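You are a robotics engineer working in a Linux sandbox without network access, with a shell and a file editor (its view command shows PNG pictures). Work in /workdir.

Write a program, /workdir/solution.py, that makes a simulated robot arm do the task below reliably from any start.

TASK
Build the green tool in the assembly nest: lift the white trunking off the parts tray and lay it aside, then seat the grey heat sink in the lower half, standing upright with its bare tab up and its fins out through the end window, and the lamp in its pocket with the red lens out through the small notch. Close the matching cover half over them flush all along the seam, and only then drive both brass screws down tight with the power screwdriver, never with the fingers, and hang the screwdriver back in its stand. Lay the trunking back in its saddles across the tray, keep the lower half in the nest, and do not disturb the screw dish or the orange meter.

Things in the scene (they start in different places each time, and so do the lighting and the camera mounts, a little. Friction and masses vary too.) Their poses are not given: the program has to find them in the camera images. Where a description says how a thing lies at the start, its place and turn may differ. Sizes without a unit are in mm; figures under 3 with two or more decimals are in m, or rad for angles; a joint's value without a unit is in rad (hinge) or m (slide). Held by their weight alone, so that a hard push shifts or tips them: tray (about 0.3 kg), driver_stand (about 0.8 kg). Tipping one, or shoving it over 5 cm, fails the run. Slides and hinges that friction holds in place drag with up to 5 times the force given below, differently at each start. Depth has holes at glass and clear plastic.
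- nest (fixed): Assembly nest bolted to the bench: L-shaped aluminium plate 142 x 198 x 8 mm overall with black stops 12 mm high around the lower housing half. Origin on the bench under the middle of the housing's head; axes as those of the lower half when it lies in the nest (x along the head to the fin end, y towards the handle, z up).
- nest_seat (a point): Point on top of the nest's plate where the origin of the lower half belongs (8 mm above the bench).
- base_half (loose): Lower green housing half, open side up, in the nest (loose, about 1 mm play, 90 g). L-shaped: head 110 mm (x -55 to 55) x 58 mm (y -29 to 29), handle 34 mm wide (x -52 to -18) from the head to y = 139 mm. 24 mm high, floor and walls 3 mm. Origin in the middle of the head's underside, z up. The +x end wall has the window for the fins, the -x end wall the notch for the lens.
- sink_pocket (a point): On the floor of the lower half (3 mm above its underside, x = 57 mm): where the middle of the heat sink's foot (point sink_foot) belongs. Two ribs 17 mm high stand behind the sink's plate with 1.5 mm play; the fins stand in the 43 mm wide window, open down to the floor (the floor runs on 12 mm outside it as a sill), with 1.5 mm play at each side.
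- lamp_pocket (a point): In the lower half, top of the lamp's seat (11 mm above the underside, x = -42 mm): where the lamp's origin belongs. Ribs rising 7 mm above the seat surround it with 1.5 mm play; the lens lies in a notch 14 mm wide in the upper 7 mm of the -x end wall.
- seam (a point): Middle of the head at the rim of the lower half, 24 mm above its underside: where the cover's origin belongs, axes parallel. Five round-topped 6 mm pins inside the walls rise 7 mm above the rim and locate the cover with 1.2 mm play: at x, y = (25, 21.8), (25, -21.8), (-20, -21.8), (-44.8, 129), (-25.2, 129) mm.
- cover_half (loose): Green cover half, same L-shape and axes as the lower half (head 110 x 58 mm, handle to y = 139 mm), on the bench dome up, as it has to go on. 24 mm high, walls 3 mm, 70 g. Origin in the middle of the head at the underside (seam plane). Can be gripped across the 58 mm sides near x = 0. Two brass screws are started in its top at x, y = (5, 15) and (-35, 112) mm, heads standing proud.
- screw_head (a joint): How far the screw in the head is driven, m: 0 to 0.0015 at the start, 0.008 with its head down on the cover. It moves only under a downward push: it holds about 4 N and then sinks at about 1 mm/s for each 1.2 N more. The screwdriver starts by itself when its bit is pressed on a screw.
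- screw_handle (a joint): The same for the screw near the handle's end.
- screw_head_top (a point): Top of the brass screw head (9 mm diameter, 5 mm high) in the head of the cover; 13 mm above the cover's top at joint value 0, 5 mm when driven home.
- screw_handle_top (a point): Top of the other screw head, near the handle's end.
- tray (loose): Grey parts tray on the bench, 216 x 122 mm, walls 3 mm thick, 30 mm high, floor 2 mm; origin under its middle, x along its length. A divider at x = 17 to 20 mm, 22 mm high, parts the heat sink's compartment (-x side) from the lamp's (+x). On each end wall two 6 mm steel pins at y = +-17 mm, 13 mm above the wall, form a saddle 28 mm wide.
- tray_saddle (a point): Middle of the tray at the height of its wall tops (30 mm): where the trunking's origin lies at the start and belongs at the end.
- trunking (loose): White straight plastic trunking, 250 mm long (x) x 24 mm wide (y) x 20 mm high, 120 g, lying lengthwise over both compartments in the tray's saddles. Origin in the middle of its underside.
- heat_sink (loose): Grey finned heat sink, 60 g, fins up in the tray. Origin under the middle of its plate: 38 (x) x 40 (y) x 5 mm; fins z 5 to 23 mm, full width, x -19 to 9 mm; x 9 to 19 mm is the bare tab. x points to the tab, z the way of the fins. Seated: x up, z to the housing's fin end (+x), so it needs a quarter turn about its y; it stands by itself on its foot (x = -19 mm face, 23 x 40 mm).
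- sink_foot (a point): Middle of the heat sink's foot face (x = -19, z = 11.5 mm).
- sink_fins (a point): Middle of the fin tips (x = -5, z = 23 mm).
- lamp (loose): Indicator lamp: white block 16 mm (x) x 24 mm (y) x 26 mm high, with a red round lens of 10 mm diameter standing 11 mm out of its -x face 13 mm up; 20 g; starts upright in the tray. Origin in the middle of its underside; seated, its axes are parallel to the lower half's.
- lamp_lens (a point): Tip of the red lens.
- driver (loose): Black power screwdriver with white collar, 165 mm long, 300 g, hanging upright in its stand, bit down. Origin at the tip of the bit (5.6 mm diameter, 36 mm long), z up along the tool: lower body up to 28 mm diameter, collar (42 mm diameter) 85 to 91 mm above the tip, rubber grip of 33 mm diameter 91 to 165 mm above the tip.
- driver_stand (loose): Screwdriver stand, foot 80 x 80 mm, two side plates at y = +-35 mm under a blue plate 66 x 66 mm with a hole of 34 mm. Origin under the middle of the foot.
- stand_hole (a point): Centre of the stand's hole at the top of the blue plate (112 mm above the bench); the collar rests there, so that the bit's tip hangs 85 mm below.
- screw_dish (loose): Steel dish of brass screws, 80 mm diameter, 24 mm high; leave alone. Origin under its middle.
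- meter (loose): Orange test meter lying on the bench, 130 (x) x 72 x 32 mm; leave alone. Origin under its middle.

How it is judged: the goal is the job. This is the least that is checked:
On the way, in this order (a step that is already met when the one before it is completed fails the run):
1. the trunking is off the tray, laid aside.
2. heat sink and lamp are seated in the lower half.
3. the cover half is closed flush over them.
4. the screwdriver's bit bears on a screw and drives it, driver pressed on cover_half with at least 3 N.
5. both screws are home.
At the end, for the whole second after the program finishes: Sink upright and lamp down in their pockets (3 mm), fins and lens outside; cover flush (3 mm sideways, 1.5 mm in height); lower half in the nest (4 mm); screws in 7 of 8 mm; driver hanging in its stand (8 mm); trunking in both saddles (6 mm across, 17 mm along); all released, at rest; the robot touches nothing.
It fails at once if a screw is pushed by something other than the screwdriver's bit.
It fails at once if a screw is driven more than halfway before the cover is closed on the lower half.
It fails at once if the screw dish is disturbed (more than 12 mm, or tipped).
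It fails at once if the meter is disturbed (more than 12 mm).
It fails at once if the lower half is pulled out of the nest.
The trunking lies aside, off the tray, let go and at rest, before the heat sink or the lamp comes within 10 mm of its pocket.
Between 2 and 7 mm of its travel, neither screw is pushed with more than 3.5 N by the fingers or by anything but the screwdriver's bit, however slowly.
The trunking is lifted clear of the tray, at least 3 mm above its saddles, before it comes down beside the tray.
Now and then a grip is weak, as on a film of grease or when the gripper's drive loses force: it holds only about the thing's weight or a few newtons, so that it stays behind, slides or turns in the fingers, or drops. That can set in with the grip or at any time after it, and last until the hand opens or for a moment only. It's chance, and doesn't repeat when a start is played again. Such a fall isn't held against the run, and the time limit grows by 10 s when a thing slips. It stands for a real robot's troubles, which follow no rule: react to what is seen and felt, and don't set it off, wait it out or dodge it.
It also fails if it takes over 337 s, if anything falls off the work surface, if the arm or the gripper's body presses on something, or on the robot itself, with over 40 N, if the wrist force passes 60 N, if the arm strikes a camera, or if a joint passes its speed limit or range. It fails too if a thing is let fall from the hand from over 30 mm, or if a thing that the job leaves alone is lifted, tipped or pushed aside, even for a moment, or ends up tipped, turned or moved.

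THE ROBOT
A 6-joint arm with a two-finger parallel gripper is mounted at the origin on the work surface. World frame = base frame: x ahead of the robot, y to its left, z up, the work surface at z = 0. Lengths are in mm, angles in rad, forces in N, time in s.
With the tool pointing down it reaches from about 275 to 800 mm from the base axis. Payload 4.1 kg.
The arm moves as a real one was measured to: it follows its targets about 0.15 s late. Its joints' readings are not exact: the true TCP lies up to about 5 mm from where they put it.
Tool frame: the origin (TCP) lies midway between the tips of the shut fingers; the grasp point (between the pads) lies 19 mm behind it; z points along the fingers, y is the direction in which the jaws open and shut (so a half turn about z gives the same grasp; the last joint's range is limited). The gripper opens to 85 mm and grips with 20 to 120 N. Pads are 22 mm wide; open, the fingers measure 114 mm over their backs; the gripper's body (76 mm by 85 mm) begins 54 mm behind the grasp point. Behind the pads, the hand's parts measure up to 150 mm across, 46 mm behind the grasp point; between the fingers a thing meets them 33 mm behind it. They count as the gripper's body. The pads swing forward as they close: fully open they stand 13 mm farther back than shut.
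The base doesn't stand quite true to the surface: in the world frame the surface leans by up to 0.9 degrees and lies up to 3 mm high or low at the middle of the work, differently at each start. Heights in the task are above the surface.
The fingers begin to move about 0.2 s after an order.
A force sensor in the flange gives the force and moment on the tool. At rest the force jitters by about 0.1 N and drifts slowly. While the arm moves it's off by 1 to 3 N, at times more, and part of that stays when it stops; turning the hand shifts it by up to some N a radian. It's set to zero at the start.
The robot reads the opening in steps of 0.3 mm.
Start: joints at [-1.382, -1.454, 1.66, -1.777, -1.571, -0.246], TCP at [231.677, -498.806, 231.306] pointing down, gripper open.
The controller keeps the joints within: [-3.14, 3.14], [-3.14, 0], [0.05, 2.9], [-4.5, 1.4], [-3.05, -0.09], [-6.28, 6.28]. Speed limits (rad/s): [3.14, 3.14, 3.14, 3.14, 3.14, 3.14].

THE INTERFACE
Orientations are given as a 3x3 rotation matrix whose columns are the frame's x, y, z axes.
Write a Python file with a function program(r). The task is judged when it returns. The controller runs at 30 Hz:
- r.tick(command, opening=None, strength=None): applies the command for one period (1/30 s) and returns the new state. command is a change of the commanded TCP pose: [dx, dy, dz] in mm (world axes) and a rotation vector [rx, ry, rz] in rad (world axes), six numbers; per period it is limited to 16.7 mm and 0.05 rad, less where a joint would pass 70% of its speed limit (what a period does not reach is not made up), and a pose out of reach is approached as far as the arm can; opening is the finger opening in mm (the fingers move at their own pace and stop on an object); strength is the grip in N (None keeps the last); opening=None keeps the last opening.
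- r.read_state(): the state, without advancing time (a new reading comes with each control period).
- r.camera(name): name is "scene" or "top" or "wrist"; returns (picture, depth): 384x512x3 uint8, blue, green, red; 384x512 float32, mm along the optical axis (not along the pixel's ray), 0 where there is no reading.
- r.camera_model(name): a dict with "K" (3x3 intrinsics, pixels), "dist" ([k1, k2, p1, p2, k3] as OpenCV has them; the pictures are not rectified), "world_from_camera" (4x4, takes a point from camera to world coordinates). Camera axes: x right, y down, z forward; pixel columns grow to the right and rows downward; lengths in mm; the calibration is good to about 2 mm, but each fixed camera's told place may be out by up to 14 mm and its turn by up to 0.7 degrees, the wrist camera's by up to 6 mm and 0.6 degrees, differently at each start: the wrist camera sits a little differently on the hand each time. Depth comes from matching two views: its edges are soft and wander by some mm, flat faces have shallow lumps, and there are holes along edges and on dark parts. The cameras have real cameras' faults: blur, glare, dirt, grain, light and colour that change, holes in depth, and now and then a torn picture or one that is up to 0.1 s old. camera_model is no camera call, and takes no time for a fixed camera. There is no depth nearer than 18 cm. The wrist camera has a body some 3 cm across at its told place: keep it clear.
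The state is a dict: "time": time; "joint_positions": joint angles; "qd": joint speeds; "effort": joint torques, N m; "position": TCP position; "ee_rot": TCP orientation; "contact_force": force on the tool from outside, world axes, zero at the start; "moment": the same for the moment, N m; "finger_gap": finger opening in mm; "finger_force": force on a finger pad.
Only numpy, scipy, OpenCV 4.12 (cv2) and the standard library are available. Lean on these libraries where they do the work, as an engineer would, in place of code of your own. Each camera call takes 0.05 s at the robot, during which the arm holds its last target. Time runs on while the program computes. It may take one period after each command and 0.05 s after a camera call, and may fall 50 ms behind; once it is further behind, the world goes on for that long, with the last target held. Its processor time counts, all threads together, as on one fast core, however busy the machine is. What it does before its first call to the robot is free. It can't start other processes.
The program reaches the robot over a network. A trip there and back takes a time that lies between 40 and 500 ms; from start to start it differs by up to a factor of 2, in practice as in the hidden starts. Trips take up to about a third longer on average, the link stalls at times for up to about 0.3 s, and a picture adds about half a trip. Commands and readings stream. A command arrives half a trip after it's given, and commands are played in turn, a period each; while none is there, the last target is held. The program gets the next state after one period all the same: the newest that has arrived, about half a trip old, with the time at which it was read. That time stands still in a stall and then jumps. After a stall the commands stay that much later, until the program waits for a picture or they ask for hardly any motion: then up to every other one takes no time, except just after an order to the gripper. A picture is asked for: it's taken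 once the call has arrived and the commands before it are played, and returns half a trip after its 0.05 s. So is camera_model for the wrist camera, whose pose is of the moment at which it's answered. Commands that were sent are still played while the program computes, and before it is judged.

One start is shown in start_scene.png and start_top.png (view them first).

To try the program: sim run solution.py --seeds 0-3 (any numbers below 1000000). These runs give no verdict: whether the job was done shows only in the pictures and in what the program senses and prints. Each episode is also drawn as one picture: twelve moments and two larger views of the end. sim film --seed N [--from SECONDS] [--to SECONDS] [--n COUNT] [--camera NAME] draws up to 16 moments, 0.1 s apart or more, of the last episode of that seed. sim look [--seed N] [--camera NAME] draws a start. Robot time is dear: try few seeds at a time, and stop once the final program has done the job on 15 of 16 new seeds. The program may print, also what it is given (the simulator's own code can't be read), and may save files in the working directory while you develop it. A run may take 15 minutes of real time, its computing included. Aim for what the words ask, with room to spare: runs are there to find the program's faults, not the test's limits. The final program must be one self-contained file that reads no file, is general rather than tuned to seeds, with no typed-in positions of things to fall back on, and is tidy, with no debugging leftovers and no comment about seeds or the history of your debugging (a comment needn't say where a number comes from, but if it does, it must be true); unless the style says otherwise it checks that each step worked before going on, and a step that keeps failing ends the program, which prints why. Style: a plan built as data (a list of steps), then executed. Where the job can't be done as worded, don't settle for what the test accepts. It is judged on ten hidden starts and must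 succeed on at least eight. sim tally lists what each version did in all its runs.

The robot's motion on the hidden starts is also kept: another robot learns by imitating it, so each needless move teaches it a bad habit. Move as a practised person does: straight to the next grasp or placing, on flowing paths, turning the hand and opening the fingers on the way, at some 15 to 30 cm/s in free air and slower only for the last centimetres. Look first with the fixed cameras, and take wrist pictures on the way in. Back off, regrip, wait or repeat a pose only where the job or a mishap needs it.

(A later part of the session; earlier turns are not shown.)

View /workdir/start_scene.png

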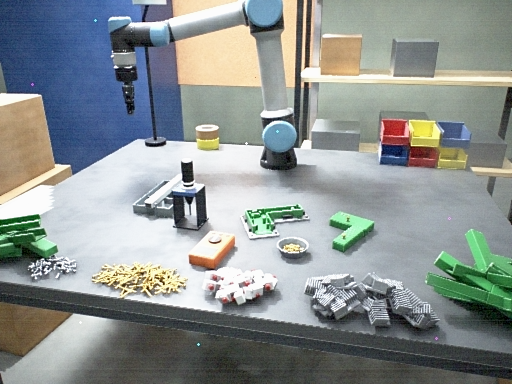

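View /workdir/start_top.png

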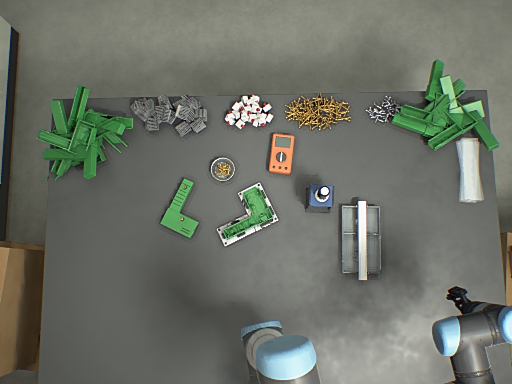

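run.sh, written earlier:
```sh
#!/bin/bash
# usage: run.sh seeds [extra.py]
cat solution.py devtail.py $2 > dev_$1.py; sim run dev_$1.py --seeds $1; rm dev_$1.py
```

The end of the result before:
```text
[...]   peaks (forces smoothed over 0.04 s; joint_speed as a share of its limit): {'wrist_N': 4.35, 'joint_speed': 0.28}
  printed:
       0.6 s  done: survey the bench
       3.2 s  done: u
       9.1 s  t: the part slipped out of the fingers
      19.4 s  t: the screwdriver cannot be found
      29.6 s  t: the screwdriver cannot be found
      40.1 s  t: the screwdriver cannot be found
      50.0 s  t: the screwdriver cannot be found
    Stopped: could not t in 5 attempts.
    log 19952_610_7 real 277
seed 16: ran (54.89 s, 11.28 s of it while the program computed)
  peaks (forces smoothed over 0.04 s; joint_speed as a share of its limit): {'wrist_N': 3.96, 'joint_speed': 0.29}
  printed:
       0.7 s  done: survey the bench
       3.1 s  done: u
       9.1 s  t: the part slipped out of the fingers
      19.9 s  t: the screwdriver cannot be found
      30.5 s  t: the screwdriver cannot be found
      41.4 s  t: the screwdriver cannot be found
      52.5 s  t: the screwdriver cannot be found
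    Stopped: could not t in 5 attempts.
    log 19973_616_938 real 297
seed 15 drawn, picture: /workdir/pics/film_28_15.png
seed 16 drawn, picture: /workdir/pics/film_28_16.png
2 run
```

```bash
cd /workdir && wc -l solution.py && sed -n 1,480p solution.py
```

```bash
cd /workdir && sed -n 480,900p solution.py
```

```bash
cd /workdir && sed -n 900,1400p solution.py
```

```bash
cd /workdir && cat run.sh devtail.py show.py tk.py x_drop.py xa.py xc.py ed.py; sim tally
```

```text
1379 solution.py
"""Assemble the green tool: clear the tray, seat heat sink and lamp, close the cover, drive the screws, tidy up.

The top camera gives the layout. Each part is then measured with the wrist camera on the way in, by matching its
known shape to the depth and to the edges in the picture. Lengths are in mm; poses are 4x4 matrices.
"""
import copy
from dataclasses import dataclass

import cv2
import numpy as np
from numpy.linalg import inv, norm
from scipy.spatial import KDTree
from scipy.spatial.transform import Rotation

cv2.setNumThreads(1)
X, Y, Z = np.eye(3)


class Mishap(Exception):
    """A step did not have the effect it should have had."""


class BadGrip(Mishap):
    """The part in the hand has to be put down and taken again."""


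# ---------------------------------------------------------------------------------------------------- geometry

def pose(position=(0, 0, 0), turn=(0, 0, 0)):
    """A pose from a position and a rotation matrix or rotation vector."""
    T = np.eye(4)
    T[:3, 3] = position
    T[:3, :3] = turn if np.ndim(turn) == 2 else Rotation.from_rotvec(turn).as_matrix()
    return T


def twist(vector):
    """A pose from six numbers: a shift in mm and a rotation vector in degrees."""
    return pose(vector[:3], np.radians(vector[3:]))


def untwist(T):
    return np.r_[T[:3, 3], Rotation.from_matrix(T[:3, :3]).as_rotvec(degrees=True)]


def apply(T, points):
    return np.asarray(points, float) @ T[:3, :3].T + T[:3, 3]


def unit(vector):
    return np.asarray(vector, float) / norm(vector)


def heading(T):
    return np.arctan2(T[1, 0], T[0, 0])


def wrap(angle):
    return (angle + np.pi) % (2 * np.pi) - np.pi


def turn_from(a, b):
    """The shortest rotation that takes direction a to direction b."""
    return Rotation.align_vectors([b], [a])[0].as_matrix()


def raised(T, height):
    return pose(height * Z) @ T


def backed_off(T, distance):
    return T @ pose(-distance * Z)


def tool_pose(tcp, approach=-Z, jaws=-Y):
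    return pose(tcp, np.column_stack([np.cross(jaws, unit(approach)), jaws, unit(approach)]))


HALF_TURN = pose(turn=np.pi * Z)
DOWN = tool_pose((0, 0, 0))


class Plane:
    """The bench as z = a x + b y + c."""

    def __init__(self, coefficients=(0, 0, 0)):
        self.coefficients = np.array(coefficients, float)
        self.normal = unit(np.r_[-self.coefficients[:2], 1])

    @classmethod
    def through(cls, points, tolerances):
        terms = np.c_[points[:, :2], np.ones(len(points))]
        fitted = np.array([0, 0, np.median(points[:, 2])])
        for tolerance in tolerances:
            near = abs(points[:, 2] - terms @ fitted) < tolerance
            fitted = np.linalg.lstsq(terms[near], points[near, 2], rcond=None)[0]
        return cls(fitted)

    def height(self, points):
        return points @ self.normal - self.coefficients[2] * self.normal[2]

    def above(self, xy, height):
        """The points at the given height over a map of places."""
        return np.dstack([xy, xy @ self.coefficients[:2] + self.coefficients[2] + height / self.normal[2]])

    def frame(self, xy, yaw=0.0, height=0.0):
        """The pose of something that lies flat at the given height above the bench."""
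        position = xy[0], xy[1], self.coefficients @ (xy[0], xy[1], 1) + height / self.normal[2]
        return pose(position, turn_from(Z, self.normal)) @ pose(turn=yaw * Z)

    def lowered(self, distance):
        return Plane(self.coefficients - Z * distance / self.normal[2])


# ------------------------------------------------------------------------------------------------------ shapes

def line(z, *corners):
    points = [(x, y, z) for x, y in corners]
    return list(zip(points, points[1:]))


def rectangle(x0, x1, y0, y1, z):
    return line(z, (x0, y0), (x1, y0), (x1, y1), (x0, y1), (x0, y0))


def box_edges(x0, x1, y0, y1, z0, z1):
    uprights = [((x, y, z0), (x, y, z1)) for x in (x0, x1) for y in (y0, y1)]
    return rectangle(x0, x1, y0, y1, z0) + rectangle(x0, x1, y0, y1, z1) + uprights


def circle(x, y, z, radius, sides=16):
    angles = np.linspace(0, 2 * np.pi, sides + 1)
    return line(z, *zip(x + radius * np.cos(angles), y + radius * np.sin(angles)))


def cylinder(radius, z0, z1):
    """Three boxes inscribed in an upright cylinder."""
    return [(-a * radius, a * radius, -b * radius, b * radius, z0, z1) for a, b in ((.9, .4), (.7, .7), (.4, .9))]


def cut_up(edges, length):
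    cuts = [np.linspace(a, b, 1 + max(1, round(norm(np.subtract(a, b)) / length))) for a, b in edges]
    return np.array([pair for cut in cuts for pair in zip(cut, cut[1:])]).reshape(-1, 2, 3)


class Shape:
    """Boxes (x0, x1, y0, y1, z0, z1) that block the view, and the edges seen in pictures, cut into short pieces.

    solid gives the bulk as the depth shows it, if that differs; rounded edges are sharp only as a silhouette.
    """

    def __init__(self, boxes, edges=(), piece=8.0, solid=None, rounded=()):
        self.boxes = np.array(boxes, float).reshape(-1, 3, 2)
        self.solid = self.boxes if solid is None else np.array(solid, float).reshape(-1, 3, 2)
        self.pieces, self.rounded = cut_up(edges, piece), cut_up(rounded, piece)
        self.corners = np.array([(x, y, z) for xs, ys, zs in self.solid for x in xs for y in ys for z in zs])

    def hides(self, eye, points):
        """Which points have one of the boxes between them and the eye."""
        with np.errstate(divide="ignore", invalid="ignore"):
            t = (self.boxes - eye[:, None])[None] / (points - eye)[:, None, :, None]
        enter, leave = t.min(3).max(2), t.max(3).min(2)
        return ((enter < leave - 1e-4) & (enter > 0) & (enter < 0.997)).any(1)

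    def edges_from(self, eye):
        return np.r_[self.pieces, self.rounded[self.hides(eye, self.rounded.mean(1) - 12 * Z)]]


def outside(boxes, xy):
    """How far points lie outside the footprint of some boxes (negative inside)."""
    xy = xy[..., None, :]
    return np.maximum(boxes[:, :2, 0] - xy, xy - boxes[:, :2, 1]).max(-1).min(-1)


def tip_setback(gap):
    """How far the fingertips stand behind the TCP: the pads swing on links 57.5 mm long."""
    return 57.2 - np.sqrt(57.5 ** 2 - (gap / 2 - 5.7) ** 2)


def hand_shape(gap):
    """What the hand hides from the wrist camera, with a little to spare."""
    half, tip = gap / 2, -tip_setback(gap)
    boxes = [(-16, 16, -40, 40, -125, -72)]
    for x, y0, y1, z0, z1 in ((11.5, half + 0.4, half + 8.5, -40, 0), (9, half + 7, half + 17, -42, -5),
                              (15, half + 1, half + 42, -58, -39), (20, half / 2 + 5, half + 48, -80, -54)):
        boxes += [(-x, x, y0, y1, tip + z0, tip + z1), (-x, x, -y1, -y0, tip + z0, tip + z1)]
    return Shape(boxes)


def pad_outline(gap):
    """The edges of the open finger pads as the wrist camera sees them, in the tool frame."""
    half, tip = gap / 2, -tip_setback(gap)
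    edges = [((10.88, half + y, tip - 3.32), (10.88, half + y + 1.6, tip - 3.32)) for y in (1, 2.6, 4.2)]
    edges += [((6, half, tip), (-6, half, tip)),
              ((-10.65, half, tip - 6), (-10.65, half, tip - 25)),
              ((10.88, half + 6.76, tip - 4), (10.88, half + 6.76, tip - 34)),
              ((10.88, half + 1.63, tip - 4), (10.88, half + 1.63, tip - 34))]
    return Shape([], np.concatenate([edges, np.multiply(edges, (1, -1, 1))]), 4)


def heat_sink_shape():
    plate = (-19, 19, -20, 20, 0, 5)
    fins = [(-19, 9, y - 1, y + 1, 5, 23) for y in np.linspace(-19, 19, 9)]
    edges = box_edges(*plate) + [edge for fin in fins for edge in box_edges(*fin)[4:]]
    return Shape([plate] + fins, edges, 10, solid=[plate, (-19, 9, -20, 20, 5, 23)])


HEAD, HANDLE = (-55, 55, -29, 29, 0, 24), (-52, -18, 29, 139, 0, 24)
COVER_TOP, SCREW_PROUD, SCREW_HOME = 24, 13, 5
SCREWS = {"head": (5, 15), "handle": (-35, 112)}
TIGHT = 30                          # N: more than the stiffest screw takes while it still sinks
STAND_TOP, DRIVER_HANGS, DRIVER_LENGTH = 112, 85, 165

BASE_SHAPE = Shape(
    [(-55, 55, -29, -26, 0, 24), (-21, 55, 26, 29, 0, 24), (-55, -52, -29, -7, 0, 24), (-55, -52, 7, 29, 0, 24),
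     (52, 55, -29, -21.5, 0, 24), (52, 55, 21.5, 29, 0, 24), (-52, -49, 29, 139, 0, 24),
     (-21, -18, 29, 139, 0, 24), (-52, -18, 136, 139, 0, 24)],
    line(24, (-52, -7), (-55, -7), (-55, -29), (55, -29), (55, -21.5), (52, -21.5), (52, -26), (-52, -26), (-52, -7))
    + line(24, (-52, 29), (-52, 139), (-18, 139), (-18, 29), (55, 29), (55, 21.5), (52, 21.5), (52, 26), (-21, 26),
           (-21, 136), (-49, 136), (-49, 29))
    + line(24, (-52, 26), (-52, 7), (-55, 7), (-55, 29))
    + line(3, (55, -21.5), (67, -21.5), (67, 21.5), (55, 21.5)))
COVER_OUTLINE = (-52, 29), (-55, 29), (-55, -29), (55, -29), (55, 29), (-18, 29), (-18, 139), (-52, 139), (-52, 29)
COVER_GROOVES = ([(15, 45, y - 1.25, y + 1.25) for y in (-19, -11)]
                 + [(-50, -20, y - 1, y + 1) for y in (50, 62, 74, 86, 122)])
COVER_SHAPE = Shape(
    [(*HEAD[:5], 22.7), (*HANDLE[:5], 22.7)],
    [edge for groove in COVER_GROOVES for edge in rectangle(*groove, COVER_TOP)]
    + [edge for xy in SCREWS.values() for edge in circle(*xy, COVER_TOP, 6.3, 10)]
    + line(0, *COVER_OUTLINE[:4]) + line(0, *COVER_OUTLINE[4:]),
    solid=[HEAD, HANDLE], rounded=line(22.7, *COVER_OUTLINE))
TRAY_SHAPE = Shape(
    [(-108, 108, -61, -58, 0, 30), (-108, 108, 58, 61, 0, 30), (-108, -105, -61, 61, 0, 30),
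     (105, 108, -61, 61, 0, 30)],
    rectangle(-108, 108, -61, 61, 30) + rectangle(-105, 105, -58, 58, 30), 12)
TRUNKING_SHAPE = Shape([(-125, 125, -11.8, 11.8, 0.3, 19.6)], box_edges(-125, 125, -11.8, 11.8, 0.3, 19.6),
                       solid=[(-125, 125, -12, 12, 0, 20)])
LAMP_SHAPE = Shape([(-7.8, 7.8, -11.8, 11.8, 0.2, 25.8), (-18, -8, -4.5, 4.5, 9, 17)],
                   box_edges(-7.8, 7.8, -11.8, 11.8, 0.2, 25.8) + rectangle(-5.9, 5.9, -5.9, 5.9, 26.2), 5,
                   solid=[(-8, 8, -12, 12, 0, 26), (-18, -8, -4.5, 4.5, 9, 17)])
STAND_SHAPE = Shape([(-33, 33, -33, 33, 106, STAND_TOP)], rectangle(-33, 33, -33, 33, STAND_TOP))
DRIVER_SHAPE = Shape(
    cylinder(16.5, 91, 164) + cylinder(21, 85.3, 91) + cylinder(14, 60, 85) + cylinder(2.8, 0.5, 60),
    circle(0, 0, 165.5, 11.5) + circle(0, 0, 164, 16.3) + circle(0, 0, 85.3, 20.7, 24) + circle(0, 0, 0.5, 2.6, 8)
    + [((0, y, 4), (0, y, 20)) for y in (-2.8, 2.8)],
    solid=[(-15, 15, -15, 15, 0, DRIVER_LENGTH)])
LYING_DRIVER_SHAPE = Shape(
    [], [((0, side * y0, z0), (0, side * y1, z1)) for side in (-1, 1) for y0, z0, y1, z1 in
         ((16.4, 104, 16.4, 163), (20.7, 85.5, 20.7, 90.5), (14, 66, 14, 83), (2.8, 1, 2.8, 34))]
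    + [((x, y, z), (x, y + 6, z)) for x, z in ((16, 164.5), (20.5, 85.5), (20.5, 90.5)) for y in (-6, 0)],
    solid=[(-19, 16, -11, 11, 60, DRIVER_LENGTH)])
NEST_FOOTPRINT = np.array([(-67, 75, -41, 41, 0, 8), (-67, -2, 29, 157, 0, 8)], float).reshape(-1, 3, 2)
TRAY_FOOTPRINT = np.array([[(-108, 108), (-61, 61), (0, 30)]], float)


# -------------------------------------------------------------------------------------------- parts and places

@dataclass(frozen=True, eq=False)
class Part:
    name: str
    shape: Shape
    support: float = 0.0            # height of its origin above the bench at the start
    grasps: tuple = ()              # tool poses in the part's frame that suit its place, the best first
    width: float = 0.0              # between the pads
    opening: float = 0.0            # of the fingers on the way in
    strength: float = 50.0
    standoff: float = 60.0          # from the wrist picture to the grasp
    carry: float = 70.0             # height above the bench at which its underside clears what stands about
    reluctance: float = 0.0         # rad of turning that the second grasp must save to be chosen
    rolls: tuple = ()               # (side that is up after a fall, side to turn up next)


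@dataclass(frozen=True, eq=False)
class Seat:
    host: Part
    place: np.ndarray               # the part's pose in the host's frame
    engages: float                  # how far above its place the part first meets its guides
    hover: float                    # how far above its place the wrist picture is taken
    tolerance: tuple                # along x, y and z, and in degrees
    force: float = 3.5              # N that tell that it bears


def either_way(grasp):
    return grasp, grasp @ HALF_TURN


def sink_grasp(lean):
    """Across the outer corner of the fins, leaning towards the tab; in the pocket the hand leans the other way.

    The fingertips stop 4 mm short of the top of the window posts, which is at x = 2, z = 9.5 on the seated sink.
    """
    back = np.array([np.sin(np.radians(lean)), 0, np.cos(np.radians(lean))])
    corner = np.array([9, 0, 23])
    depth = (corner - (2, 0, 9.5)) @ back - 4 + tip_setback(40)
    return tool_pose(corner - depth * back, -back)


BASE = Part("lower half", BASE_SHAPE, support=8)
TRAY = Part("tray", TRAY_SHAPE)
STAND = Part("stand", STAND_SHAPE)
TRUNKING = Part("trunking", TRUNKING_SHAPE, 30, either_way(tool_pose((0, 0, 4))), 24, 48, 45, standoff=135)
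SINK = Part("heat sink", heat_sink_shape(), 2, (sink_grasp(42), sink_grasp(46), tool_pose((4.5, 0, 10), -X)),
            40, 56, 50, reluctance=9, rolls=((Z, X), (X, X), (-Z, X), (Y, X), (-Y, X)))
LAMP = Part("lamp", LAMP_SHAPE, 2, either_way(tool_pose((0, 0, 15.5))), 24, 38, 40, reluctance=9,
            rolls=((Z, Z), (-X, Z), (X, Z), (-Z, -X), (Y, -X), (-Y, -X)))
COVER = Part("cover", COVER_SHAPE, 0, either_way(tool_pose((-1, 0, 1))), 58, 82, 70, standoff=100, reluctance=0.8)
DRIVER = Part("screwdriver", DRIVER_SHAPE, STAND_TOP - DRIVER_HANGS, (tool_pose((0, 0, 128)),), 33, 60, 100,
              standoff=90, carry=STAND_TOP + 22)
LYING_DRIVER = Part("fallen screwdriver", LYING_DRIVER_SHAPE, 0, either_way(tool_pose((-3, 0, 122), -X - Z))[::-1],
                    33, 56, 100, carry=STAND_TOP + 22, rolls=((X, Z),))

SINK_POCKET = Seat(BASE, pose((45.5, 0, 22), np.column_stack([Z, -Y, X])), 21, 48, (1.7, 2.5, 2, 5))
LAMP_POCKET = Seat(BASE, pose((-42, 0, 11)), 7, 45, (2.5, 2.5, 2, 9))
SEAM = Seat(BASE, pose((0, 0, 24)), 11, 40, (2.5, 2.5, 1.8, 1.5), force=9)
HOLE = Seat(STAND, pose((0, 0, STAND_TOP - DRIVER_HANGS)), 8, DRIVER_HANGS + 22, (5, 5, 3, 4), force=6)
SADDLES = Seat(TRAY, pose((0, 0, 30)), 13, 45, (10, 4, 2.5, 2.5), force=5)


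# ------------------------------------------------------------------------------------------------------ vision

FOUND = 0.45                                    # share of a shape's edges that must be found for a fit to count
ON_BENCH = (20, 20, 0.03, 0.03, 0.03, 10)       # slack of a fit, see fit_edges
SHARP_EDGED = (20, 20, 1, 0.15, 0.15, 10)       # for large things whose size in the picture tells their height
ASKEW = (20, 20, 0.5, 1.5, 1.5, 10)
HELD_FAST = (3, 0.3, 0.05, 0.1, 0.2, 0.3)
SLIPPING = (8, 0.3, 8, 0.5, 8, 0.5)
ALL_YAWS = np.radians(np.arange(0, 360, 5))


class Lens:
    def __init__(self, model):
        self.K, self.dist = model["K"], model["dist"]
        pixels = np.dstack(np.meshgrid(np.arange(512), np.arange(384))).astype(np.float32)
        flat = cv2.undistortPoints(pixels.reshape(-1, 1, 2), self.K, self.dist).reshape(pixels.shape)
        self.rays = np.dstack([flat, np.ones(flat.shape[:2])])

    def project(self, points):
        xy = points[..., :2] / np.maximum(points[..., 2:], 1)
        r2 = (xy ** 2).sum(-1, keepdims=True)
        k1, k2, _, _, k3 = self.dist
        return xy * (1 + r2 * (k1 + r2 * (k2 + r2 * k3))) * np.diag(self.K)[:2] + self.K[:2, 2]


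class View:
    """One picture with its depth, and what is known to stand in the way in it."""

    def __init__(self, picture, depth, lens, camera):
        smooth = cv2.medianBlur(picture, 3)
        hot = cv2.absdiff(picture, smooth).max(2, keepdims=True) > 45
        self.picture = np.where(hot, smooth, picture).astype(np.float32)
        self.depth, self.lens, self.camera = depth, lens, camera
        self.bench, self.blockers, self._heights = Plane(), [], None

    def cloud(self, step=1):
        depth = self.depth[::step, ::step]
        return apply(self.camera, self.lens.rays[::step, ::step] * depth[..., None]), depth > 0

    def project(self, points):
        return self.lens.project(apply(inv(self.camera), points))

    def sample(self, image, points=None, pixels=None, missing=0.0):
        pixels = self.project(points) if pixels is None else pixels
        table = pixels.reshape(len(pixels), -1, 2).astype(np.float32)
        values = cv2.remap(image, table, None, cv2.INTER_LINEAR, borderValue=missing)
        return values.reshape(pixels.shape[:-1] + image.shape[2:])

    def heights(self, xy, level):
        """The height above the bench of what is seen where points at the given level would be; NaN if unknown."""
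        if self._heights is None:
            points, valid = self.cloud()
            heights = np.where(valid, self.bench.height(points), -1e3).astype(np.float32)
            heights = np.where(valid, heights, cv2.dilate(heights, np.ones((3, 3))))
            self._heights = np.where(heights > -999, heights, np.nan).astype(np.float32)
        return self.sample(self._heights, self.bench.above(xy, level), missing=np.nan)

    def over(self, plane):
        """The same view with another plane in place of the bench."""
        view = copy.copy(self)
        view.bench, view._heights = plane, None
        return view

    def visible(self, pieces, blockers):
        points = (0.9 * pieces + 0.1 * pieces[:, ::-1]).reshape(-1, 3)
        pixels = self.project(points)
        seen = ((pixels > 5) & (pixels < np.array(self.depth.shape[::-1]) - 6)).all(1)
        for shape, T in blockers:
            seen &= ~shape.hides(apply(inv(T), self.camera[:3, 3]), apply(inv(T), points))
        return seen.reshape(-1, 2).all(1) & (norm(pixels[::2] - pixels[1::2], axis=1) > 1.8)

    def slopes(self, pieces, reach):
        """The colour gradient across each piece of edge, at offsets along its normal in the picture."""
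        offsets = np.arange(-reach - 1, reach + 1.01, 0.5)
        ends = self.project(pieces)
        along = ends[:, 1] - ends[:, 0]
        normals = along[:, ::-1] * (1, -1) / norm(along, axis=1, keepdims=True)
        spots = ends[:, :1] + along[:, None] * np.linspace(0.12, 0.88, 8)[:, None]
        colour = self.sample(self.picture, pixels=spots[:, :, None] + normals[:, None, None] * offsets[:, None])
        colour = colour.mean(1)
        slopes = norm(colour[:, 4:] - colour[:, :-4] + colour[:, 3:-1] - colour[:, 1:-3], axis=2) / 3
        return offsets[2:-2], slopes, normals

    def nearest_edges(self, pieces):
        """For each piece: the offset in pixels of the edge next to it, how distinct that is, and the normal."""
        offsets, slopes, normals = self.slopes(pieces, 2)
        inner = slopes[:, 1:-1]
        crest = (inner >= slopes[:, :-2]) & (inner > slopes[:, 2:])
        best = 1 + np.argmax(crest * inner * np.exp(-0.5 * (offsets[1:-1] / 1.2) ** 2), 1)
        a, b, c = (slopes[np.arange(len(slopes)), best + i] for i in (-1, 0, 1))
        misses = offsets[best] + 0.25 * np.clip((a - c) / np.minimum(a - 2 * b + c, -1e-6), -1, 1)
        return misses, crest.any(1) * b ** 2 / (b ** 2 + 8 ** 2), normals

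    def sensitivity(self, pieces, normals, frame):
        """Pixels that each piece moves along its normal for each mm and degree of a twist in the frame."""
        middles = pieces.mean(1)
        moves = [np.broadcast_to(axis, middles.shape) for axis in frame[:3, :3].T]
        moves += [np.cross(np.radians(axis), middles - frame[:3, 3]) for axis in frame[:3, :3].T]
        shifts = self.project(middles + 0.05 * np.array(moves)) - self.project(middles)
        return (shifts * normals).sum(2).T / 0.05


def fit_edges(view, shape, guess, search, slack, frame=None):
    """Moves a shape onto the edges in the picture. Returns its pose and the share of its edges that were found.

    search maps twist axes of the frame (the shape's own by default) to the ranges that are tried exhaustively;
    slack gives the error to be expected along each of the six axes in the least-squares fit that follows.
    """
    frame = guess if frame is None else frame
    pieces = apply(guess, shape.edges_from(apply(inv(guess), view.camera[:3, 3])))
    pieces = pieces[view.visible(pieces, [(shape, guess)] + [b for b in view.blockers if b[0] is not shape])]
    if len(pieces) < 6:
        return guess, 0.0

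    def moved(vector):
        return frame @ twist(vector) @ inv(frame)

    axes, ranges = list(search), np.array(list(search.values()), float)
    rates = view.sensitivity(pieces, view.slopes(pieces, 1)[2], frame)[:, axes]
    spans = ranges * abs(rates).max(0)
    grid = np.meshgrid(*[np.linspace(-r, r, 2 * min(int(s) + 1, 13) + 1) for r, s in zip(ranges, spans)])
    grid = np.stack(grid, -1).reshape(-1, len(axes))
    offsets, slopes, _ = view.slopes(pieces, int(spans.sum()) + 1)
    columns = (grid.astype(np.float32) @ (2 * rates.T).astype(np.float32) + 0.5 - 2 * offsets[0]).astype(np.int32)
    scores = (slopes / (slopes + 25))[np.arange(len(pieces)), columns].mean(1)
    vector = np.zeros(6)
    vector[axes] = grid[np.argmax(scores * (1 - 0.03 * ((grid / ranges) ** 2).sum(1)))]

    prior = np.diag(0.4 / np.asarray(slack, float))
    for scale in (1.5, 1.2, 0.9, 0.7, 0.5, 0.5):
        current = apply(moved(vector), pieces)
        misses, distinct, normals = view.nearest_edges(current)
        weights = np.sqrt(distinct / (1 + (misses / scale) ** 2))
        rates = view.sensitivity(current, normals, frame @ pose(vector[:3]))
        vector += np.linalg.lstsq(np.vstack([rates * weights[:, None], prior]),
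                                  np.r_[misses * weights, -prior @ vector], rcond=None)[0]
    found, upright = distinct * (abs(misses) < 0.8), abs(normals[:, 0]) > 0.7
    shares = [(found[group].sum() + 3 * found.mean()) / (group.sum() + 3) for group in (upright, ~upright)]
    return moved(vector) @ guess, float(np.sqrt(np.prod(shares)))


def grid_around(centre, count, cell):
    steps = np.arange(-count, count + 1) * cell
    return np.stack(np.meshgrid(steps, steps, indexing="ij"), -1) + centre


def template(boxes, around, cell, gap, ring):
    """A zero-sum kernel: positive on the footprint of boxes, negative on a ring round the footprint of others."""
    count = int((norm(abs(around[:, :2]).max(2), axis=1).max() + gap + ring) / cell) + 1
    xy = grid_around((0, 0), count, cell)
    inside = np.clip(0.5 - outside(boxes, xy) / cell, 0, 1)
    border = abs(outside(around, xy) - gap - ring / 2) < ring / 2
    return (inside / inside.sum() - border / border.sum()).astype(np.float32) / 2


def correlate(feature, kernel, yaws):
    """The match of the kernel at each yaw and each cell of the feature map."""
    centre = ((len(kernel) - 1) / 2,) * 2
    turned = (cv2.warpAffine(kernel, cv2.getRotationMatrix2D(centre, np.degrees(yaw), 1), kernel.shape)
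              for yaw in yaws)
    feature = np.nan_to_num(feature).astype(np.float32)
    return np.array([cv2.filter2D(feature, -1, k, borderType=cv2.BORDER_CONSTANT) for k in turned])
```

```text
    return np.array([cv2.filter2D(feature, -1, k, borderType=cv2.BORDER_CONSTANT) for k in turned])


def resting(shape, up):
    """The pose of a shape that lies on z = 0 with the given side up."""
    T = pose(turn=turn_from(up, Z))
    return raised(T, -apply(T, shape.corners)[:, 2].min())


def match_depth(view, shape, rest, support, centre, radius, yaws):
    """Places near centre where a shape, lying as in rest, fits the depth: the best for each quarter turn in yaws.

    Returns pairs of a score (1 is perfect) and a pose.
    """
    cell = 2.0
    boxes = np.sort(apply(rest, shape.solid.transpose(0, 2, 1)).transpose(0, 2, 1), axis=2).round(3)
    xy = grid_around(centre, int((radius + abs(boxes[:, :2]).max() + 10) / cell), cell)
    middles, tops = boxes[:, :2].mean(2), boxes[:, 2, 1]
    levels = {top for middle, top in zip(middles, tops) if top == tops.max() or outside(boxes[tops > top], middle) > 0}
    scores = 0
    for top in levels:
        excess = view.heights(xy, support + top) - support - top
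        feature = np.where(excess < 0, np.maximum(1 + excess / min(top / 2, 15), -1), np.maximum(1 - excess / 8, 0))
        scores = scores + correlate(feature, template(boxes[tops == top], boxes[tops >= top], cell, 2, 6), yaws)
    scores[:, norm(xy - centre, axis=2) > radius] = -1
    first = yaws[np.argmax(scores.max((1, 2)))]
    quarters = np.round((yaws - first) / (np.pi / 2)) % 4
    matches = []
    for quarter in np.unique(quarters):
        k, i, j = np.unravel_index((scores - 9 * (quarters != quarter)[:, None, None]).argmax(), scores.shape)
        matches.append((scores[k, i, j] / len(levels), view.bench.frame(xy[i, j], yaws[k], support) @ rest))
    return matches


def level_by_depth(view, shape, T):
    """The pose of an upright shape with its height, and its lean if it is large, taken from the depth of its top.

    None if too little of its top is seen.
    """
    points, valid = view.cloud(2)
    local, top = apply(inv(T), points[valid]), shape.solid[:, 2, 1].max()
    on_top = outside(shape.solid[shape.solid[:, 2, 1] == top], local[:, :2]) < -3.5
    local = local[on_top & (abs(local[:, 2] - top) < 15)] - top * Z
    if T[2, 2] < 0.9 or len(local) < 60:
        return None
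    if np.ptp(local[:, :2], axis=0).max() < 60:
        return T @ pose(np.median(local[:, 2]) * Z)
    face = Plane.through(local, (8, 4, 2))
    return T @ pose(top * Z) @ Plane(face.coefficients * (*(np.ptp(local[:, :2], axis=0) > 40), 1)).frame((0, 0), 0, -top)


def distance_to(shape, T, points):
    """How far points lie outside the bulk of a shape."""
    local = apply(inv(T), points)[:, None]
    return np.maximum(shape.solid[..., 0] - local, local - shape.solid[..., 1]).max(2).min(1)


def flat_patches(points, count=5):
    """The largest flat faces that look upwards among the points, as pairs of a plane and a middle."""
    random, patches = np.random.default_rng(0), []
    while len(patches) < count and len(points) > 40:
        tree = KDTree(points)
        best = np.zeros(len(points), bool)
        for around in tree.query_ball_point(points[random.integers(len(points), size=60)], 7):
            middle = points[around].mean(0)
            normal = np.linalg.svd(points[around] - middle, full_matrices=False)[2][-1]
            if len(around) > 12 and abs(normal[2]) > 0.68:
                on = (abs((points - middle) @ normal) < 1.3) & (norm(points - middle, axis=1) < 45)
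                best = max(best, on, key=np.sum)
        if best.sum() < 30:
            break
        plane = Plane.through(points[best], (99, 1.3))
        patches.append((plane, np.median(points[best], 0)))
        points = points[(abs(plane.height(points)) > 2.5) | (norm(points - patches[-1][1], axis=1) > 70)]
    return patches


class Layout:
    """The bench as the top camera sees it: rough poses of the larger things, and where there is room."""
    CELL = 4.0

    def __init__(self, view):
        points, valid = view.cloud(2)
        self.xy = np.stack(np.meshgrid(np.arange(180, 860, self.CELL), np.arange(-660, 660, self.CELL),
                                       indexing="ij"), -1)
        valid &= (abs(points[..., 0] - 500) < 300) & (abs(points[..., 1]) < 600)
        view.bench = Plane.through(points[valid], (24, 12, 6, 6))
        self.view, self.reachable = view, (norm(self.xy, axis=2) < 790) & (self.xy[..., 0] < 770)
        self.heights = np.nan_to_num(view.heights(self.xy, 22))
        self.taken = abs(cv2.GaussianBlur(self.heights, (0, 0), 2)) > 9

    def peak(self, scores, yaws):
        k, i, j = np.unravel_index((scores * self.reachable).argmax(), scores.shape)
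        return pose((*self.xy[i, j], 0), yaws[k] * Z)

    def footprint(self, boxes, T):
        return outside(boxes, apply(inv(T), np.dstack([self.xy, 0 * self.heights]))[..., :2])

    def housings(self):
        """The two green L-shapes: the lower half, which stands out less from its nest, and the cover."""
        colour = self.view.sample(cv2.GaussianBlur(self.view.picture, (0, 0), 0.8), self.view.bench.above(self.xy, 22))
        green = np.clip((colour[..., 1] - colour[..., ::2].max(2)) / 25, 0, 1)
        feature = green + np.clip(self.heights, -10, 26) / 24 - np.clip(self.heights - 36, 0, 30) / 20
        boxes, yaws = COVER_SHAPE.boxes, np.radians(np.arange(0, 360, 4))
        scores = correlate(feature, template(boxes, boxes, self.CELL, 12, 16), yaws)
        first = self.peak(scores, yaws)
        second = self.peak(scores * (self.footprint(boxes, first) > 55), yaws)

        def step_up(T):
            distance = self.footprint(boxes, T)
            return self.heights[distance < -6].mean() - self.heights[abs(distance - 8) < 6].mean()

        return sorted((first, second), key=step_up)

    def trunking(self, top):
        heights, boxes = self.view.heights(self.xy, top), TRUNKING_SHAPE.boxes
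        feature = np.clip(heights, 0, top) - np.clip(heights - top - 12, 0, top)
        yaws = np.radians(np.arange(-90, 90, 3))
        return self.peak(correlate(feature, template(boxes, boxes, self.CELL, 6, 16), yaws), yaws)

    def stand(self):
        tall, boxes = abs(self.view.heights(self.xy, STAND_TOP) - 150) < 65, STAND_SHAPE.boxes
        rough = self.peak(correlate(tall, template(boxes, boxes, self.CELL, 22, 20), [0]), [0])
        fits = [fit_edges(self.view, STAND_SHAPE, self.view.bench.frame(rough[:2, 3], yaw), {0: 10, 1: 10, 5: 12},
                          ON_BENCH) for yaw in np.radians((-34, -11, 11, 34))]
        T, quality = max(fits, key=lambda fit: fit[1])
        return pose((*T[:2, 3], 0), heading(T) * Z) if quality > 0.6 else rough

    def room(self, boxes, yaw, margin, near):
        """The place closest to near where boxes, turned by yaw, keep the margin from all that is on the bench."""
        xy = grid_around((0, 0), int((abs(boxes[:, :2]).max() + margin) * 1.2 / self.CELL), self.CELL)
        kernel = (outside(boxes, xy) < margin).astype(np.float32)
        reach = norm(self.xy, axis=2)
        free = (correlate(self.taken, kernel, [yaw])[0] < 1) & (reach > 380) & (reach < 740)
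        free &= (abs(self.xy[..., 1]) < 600) & (self.xy[..., 0] > 280) & (self.xy[..., 0] < 700)
        if not free.any():
            raise Mishap("there is no room on the bench")
        return self.xy[free][norm(self.xy[free] - near, axis=1).argmin()]


def wrist_axes(tool):
    """The centre of the arm's wrist, the direction of its shoulder axis and that of its fifth axis."""
    centre = apply(tool, (0, 0, -273))
    pan = np.arctan2(centre[1], centre[0]) - np.arcsin(min(134 / norm(centre[:2]), 1))
    shoulder = np.array([-np.sin(pan), np.cos(pan), 0])
    return centre, shoulder, unit(np.cross(shoulder, tool[:3, 2]))


class WristCamera:
    """Takes pictures, and learns from them how the camera really sits on the hand.

    Its place and roll come from where the open pads appear. Its tilt comes from the bench, which seems to lean
    differently at each turn of the hand; offsets of the arm's joints are solved for along with it.
    """

    def __init__(self, r, tool):
        model = r.camera_model("wrist")
        self.r, self.lens = r, Lens(model)
        self.told = inv(tool) @ model["world_from_camera"]
        self.pad_fits, self.lean_rows, self.leans = [], [], []
        self.shift, self.tilt, self.depth_scale = np.zeros(6), np.zeros(2), 1.0

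    def mount(self):
        pads = pose((0, 0, -25))
        return pads @ pose(turn=(*self.tilt, 0)) @ inv(pads) @ inv(twist(self.shift)) @ self.told

    def learn_place(self, view, gap):
        view.camera = self.told
        outline = pad_outline(gap)
        search = {0: 2, 1: 2, 2: 2} if self.pad_fits else {0: 8, 1: 8, 2: 7}
        T, quality = fit_edges(view, outline, twist(self.shift), search, (5, 5, 5, 0.01, 0.01, 0.5))
        if quality > 0.5:
            self.pad_fits.append((untwist(T), quality ** 6))
            self.shift = np.average([f for f, _ in self.pad_fits], 0, [w for _, w in self.pad_fits])

    def learn_tilt(self, tool, normal):
        _, shoulder, fifth = wrist_axes(tool)
        axes = np.array([tool[:3, 0], tool[:3, 1], tool[:3, 2], shoulder, fifth])
        effect = np.cross(Z, axes)[:, :2].T
        self.lean_rows.append(np.c_[effect, np.eye(2)])
        self.leans.append(normal[:2] + effect[:, :2] @ self.tilt)
        prior = np.diag(0.05 / np.array([0.3, 0.3, 0.3, 0.4, 0.4, 0.6, 0.6]))
        self.tilt = np.linalg.lstsq(np.vstack(self.lean_rows + [prior]),
                                    np.concatenate(self.leans + [np.zeros(7)]), rcond=None)[0][:2]

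    def look(self, arm, bench, covered):
        """A view from where the arm stands; covered lists the footprints within which the bench is not bare."""
        arm.settle()
        picture, depth = self.r.camera("wrist")
        tool, gap = arm.read(), arm.gap
        view = View(picture, depth * self.depth_scale, self.lens, self.told)
        if gap > 80:
            self.learn_place(view, gap)
        view.camera = tool @ self.mount()
        points, bare = view.cloud(4)
        bare &= (abs(bench.height(points)) < 16) & (depth[::4, ::4] < 480)
        for boxes, T in covered:
            bare &= outside(boxes, apply(inv(T), points)[..., :2]) > 12
        if bare.sum() > 800:
            local = apply(inv(view.camera), points[bare])
            self.learn_tilt(tool, Plane.through(points[bare], (8, 4, 2, 1.2, 1.2)).normal)
            view.camera = tool @ self.mount()
            bench = Plane.through(apply(view.camera, local), (8, 4, 2, 1.2, 1.2))
        view.bench, view.tool, view.blockers = bench, tool, [(hand_shape(gap), tool)]
        return view


# ------------------------------------------------------------------------------------------------------ motion

PERIOD = 1 / 30
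FAST, NEAR, SLOW = 280.0, 130.0, 45.0       # mm/s in free air, close to things, and for the last centimetre
TURN_RATE = 1.3                             # rad/s
STIFFNESS = 14.0                            # N/mm that the arm gives way with, roughly
YAW_LIMIT = 4.4                             # keeps the last joint within its range


def coordinates(T, yaw_near):
    """A tool pose as position, yaw, pitch and roll from pointing down, with the yaw unwrapped."""
    yaw, pitch, roll = Rotation.from_matrix((T @ DOWN)[:3, :3]).as_euler("ZYX")
    yaw = yaw_near + wrap(yaw - yaw_near)
    return np.r_[T[:3, 3], wrap(yaw) if abs(yaw) > YAW_LIMIT else yaw, pitch, roll]


def from_coordinates(c):
    return pose(c[:3], Rotation.from_euler("ZYX", c[3:]).as_matrix()) @ DOWN


class Arm:
    def __init__(self, r):
        self.r, self.state = r, r.read_state()
        self.command = coordinates(self.tool, 0.0)
        self.holding = None                 # opening and force of the fingers on what they hold
        self.shaken = False                 # whether the grip has felt different since it was last checked
        self.unloaded = self.force          # the force reading when the arm last stood free

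    @property
    def tool(self):
        return pose(self.state["position"], self.state["ee_rot"])

    @property
    def target(self):
        return from_coordinates(self.command)

    @property
    def gap(self):
        return self.state["finger_gap"]

    @property
    def force(self):
        return self.state["contact_force"]

    @property
    def lag(self):
        return self.command[:3] - self.state["position"]

    def read(self):
        self.state = self.r.read_state()
        return self.tool

    def tick(self, command=None, **gripper):
        command = self.command if command is None else command
        turn = Rotation.from_euler("ZYX", command[3:]) * Rotation.from_euler("ZYX", self.command[3:]).inv()
        self.state = self.r.tick(np.r_[command[:3] - self.command[:3], turn.as_rotvec()], **gripper)
        self.command = np.array(command)
        if self.holding:
            gap, strength = self.holding
            self.shaken |= abs(self.gap - gap) > 0.5 or self.state["finger_force"] < 0.6 * strength
            if self.gap < gap - 6:
                self.holding = None
                raise Mishap("the part slipped out of the fingers")

    def wait(self, done, seconds):
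        """Holds still until done() is true or the robot's clock has run on by the given time."""
        end = self.state["time"] + seconds
        while not done() and self.state["time"] < end:
            self.tick()
        return done()

    def settle(self, within=0.5):
        def arrived():
            error = untwist(inv(self.target) @ self.tool)
            return norm(error[:3]) + 3 * norm(error[3:]) < within

        if not self.wait(arrived, 1.2):
            self.command = coordinates(self.tool, self.command[3])      # the controller has cut a command short
        self.unloaded = self.force

    def path(self, legs):
        """Commands for each period along (pose, speed) legs, and the period in which each leg ends."""
        knots, times = [self.command], [0.0]
        for T, speed in legs:
            knots.append(coordinates(T, knots[-1][3]))
            step = knots[-1] - knots[-2]
            times.append(times[-1] + max(norm(step[:3]) / speed, norm(step[3:]) / TURN_RATE, 1e-3) / PERIOD)
        window = np.hanning(17)[1:-1] / np.hanning(17).sum()
        periods = np.arange(2 - len(window), np.ceil(times[-1]) + len(window))
        columns = [np.convolve(np.interp(periods, times, c), window, "valid") for c in np.transpose(knots)]
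        return np.transpose(columns), np.array(times) + len(window) // 2

    def travel(self, legs, opening=None, after=0, limit=22.0):
        """Follows the legs with rounded corners; the fingers go to opening once the first `after` legs are done."""
        commands, ends = self.path(legs)
        trail, free = [self.command], False
        for i, command in enumerate(commands):
            self.tick(command, opening=opening if i == (int(ends[after]) if after else 0) else None)
            trail.append(command)
            push = norm(self.force - self.unloaded)
            free |= push < 8
            if free and push > limit:
                reached = np.argmin([norm(c[:3] - self.state["position"]) for c in trail])
                for c in trail[:max(reached - 4, 0):-1]:
                    self.tick(c)
                raise Mishap("the hand bumped into something")

    def press(self, direction, distance, speed, force):
        """Creeps along the direction until something pushes back with the force; tells whether it did.

        speed is a function of the distance left. The command leads the last reading by little more than the
        arm's give, which bounds the force however late the readings are.
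        """
        self.wait(lambda: norm(self.lag) < 4, 1.0)
        unloaded, end = self.force, self.state["time"] + 4 + distance / 2
        while self.state["time"] < end:
            push = (unloaded - self.force) @ direction
            if push > force:
                return True
            lead = self.lag @ direction - max(push, 0) / STIFFNESS
            if distance <= 0 and lead < 0.2:
                break
            room = min(1 + 0.2 * speed(distance), 3) - lead
            step = np.clip(min(room, distance), 0, speed(distance) * PERIOD)
            self.tick(self.command + np.r_[step * direction, 0, 0, 0])
            distance -= step
        return False

    def ease(self, direction):
        """Takes the push along the direction out of the command."""
        self.tick(self.command - np.r_[max(self.lag @ direction, 0) * direction, 0, 0, 0])

    def grip(self, width, strength):
        self.tick(opening=0, strength=strength)
        firm = self.wait(lambda: self.state["finger_force"] > 0.8 * strength or self.gap < width - 7, 1.5)
        self.tick()
        self.tick()
        if not firm or not -4.5 < self.gap - width < 2.5:
            raise Mishap(f"the fingers closed to {self.gap:.1f} mm with {self.state['finger_force']:.0f} N")
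        self.holding, self.shaken = (self.gap, strength), False

    def release(self, opening):
        self.holding = None
        self.tick(opening=opening)
        if not self.wait(lambda: self.gap > opening - 6, 2.0):
            raise Mishap("the fingers do not open")


def hand_spheres(gap):
    """Spheres (x, y, z, radius) that cover the hand, its camera and the flange."""
    finger = [(x, gap / 2 + y, z - tip_setback(gap), 8) for x in (-7, 7)
              for y, z in ((1, -5), (8, -20), (10, -38), (25, -46))]
    finger += [(x, y, z, 9) for x in (-7, 7) for y, z in ((gap / 4 + 43, -72), (60, -92), (45, -98))]
    body = [(0, 0, -112, 44), (0, 0, -155, 44), (0, 0, -205, 46), (78, -14, -143, 23), (50, 0, -160, 25)]
    return np.vstack([finger, np.multiply(finger, (1, -1, 1, 1)), body])


def clearance(tool, gap, stand, driver_in_stand, load=()):
    """The room between the stand and the hand, the wrist and the points of the load.

    It is minus infinity for a pose that the arm cannot reach comfortably.
    """
    centre, shoulder, fifth = wrist_axes(tool)
    forearm = centre + 100 * fifth - 127 * shoulder
    if not 225 < norm(forearm - 163 * Z) < 803:
        return -np.inf
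    spheres = np.r_[hand_spheres(gap), np.c_[np.reshape(load, (-1, 3)), np.zeros(len(load))]]
    centres = apply(inv(stand), np.vstack([apply(tool, spheres[:, :3]), centre, centre + 100 * fifth, forearm]))
    room = norm(np.maximum(abs(centres) - (38, 38, STAND_TOP), 0), axis=1)
    if driver_in_stand:
        beyond = norm(centres[:, :2], axis=1) - 21, centres[:, 2] - DRIVER.support - DRIVER_LENGTH
        room = np.minimum(room, np.hypot(*np.maximum(beyond, 0)))
    return (room - np.r_[spheres[:, 3], 62, 62, 62]).min()


def crowding(tool, gap, points):
    """How many of the points are in the way of the hand as it comes to a grasp."""
    x, y, z = abs(apply(inv(tool), points) + tip_setback(gap) * Z - Z).T
    ahead = apply(inv(tool), points)[:, 2] + tip_setback(gap) > 1
    fingers = (x < 12) & (y > gap / 2 - 1) & (y < gap / 2 + np.where(z < 8, 8.5, 16))
    links = (z > 38) & (x < 20) & (y < 70) & (y > gap / 2) | (z > 70) & (x < 44) & (y < 70)
    return int(((fingers | links) & ~ahead).sum())


# ---------------------------------------------------------------------------------------------------- the work

class Cell:
    """What is known about the bench, and the skills that the plan is made of."""

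    def __init__(self, r):
        self.r, self.arm = r, Arm(r)
        self.camera = WristCamera(r, self.arm.tool)
        self.bench, self.layout = Plane(), None
        self.top_error = np.zeros(2)            # from the top camera's places to the wrist camera's
        self.poses = {}
        self.measured = {}                      # for the parts seen by the wrist camera: the bench as it then seemed
        self.lost = {}                          # for the parts that have gone astray: where they were last
        self.clutter = {}                       # for those found again: the points seen around them
        self.lay_at = {}                        # for the parts taken from the bench: where they lay
        self.held, self.in_hand = None, None
        self.tray_view = None
        self.way_out = []                       # legs that take the hand clear before it goes anywhere else

    # Looking

    def survey(self):
        model = self.r.camera_model("top")
        self.layout = layout = Layout(View(*self.r.camera("top"), Lens(model), model["world_from_camera"]))
        (base, cover), trunking, stand = layout.housings(), layout.trunking(50), layout.stand()
        layout.taken |= (layout.footprint(NEST_FOOTPRINT, base) < 0) | (layout.footprint(TRAY_FOOTPRINT, trunking) < 0)
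        rough = {BASE: base, COVER: cover, TRUNKING: trunking, TRAY: trunking, STAND: stand, DRIVER: stand}
        self.poses = {part: raised(T, part.support) for part, T in rough.items()}
        self.look()
```

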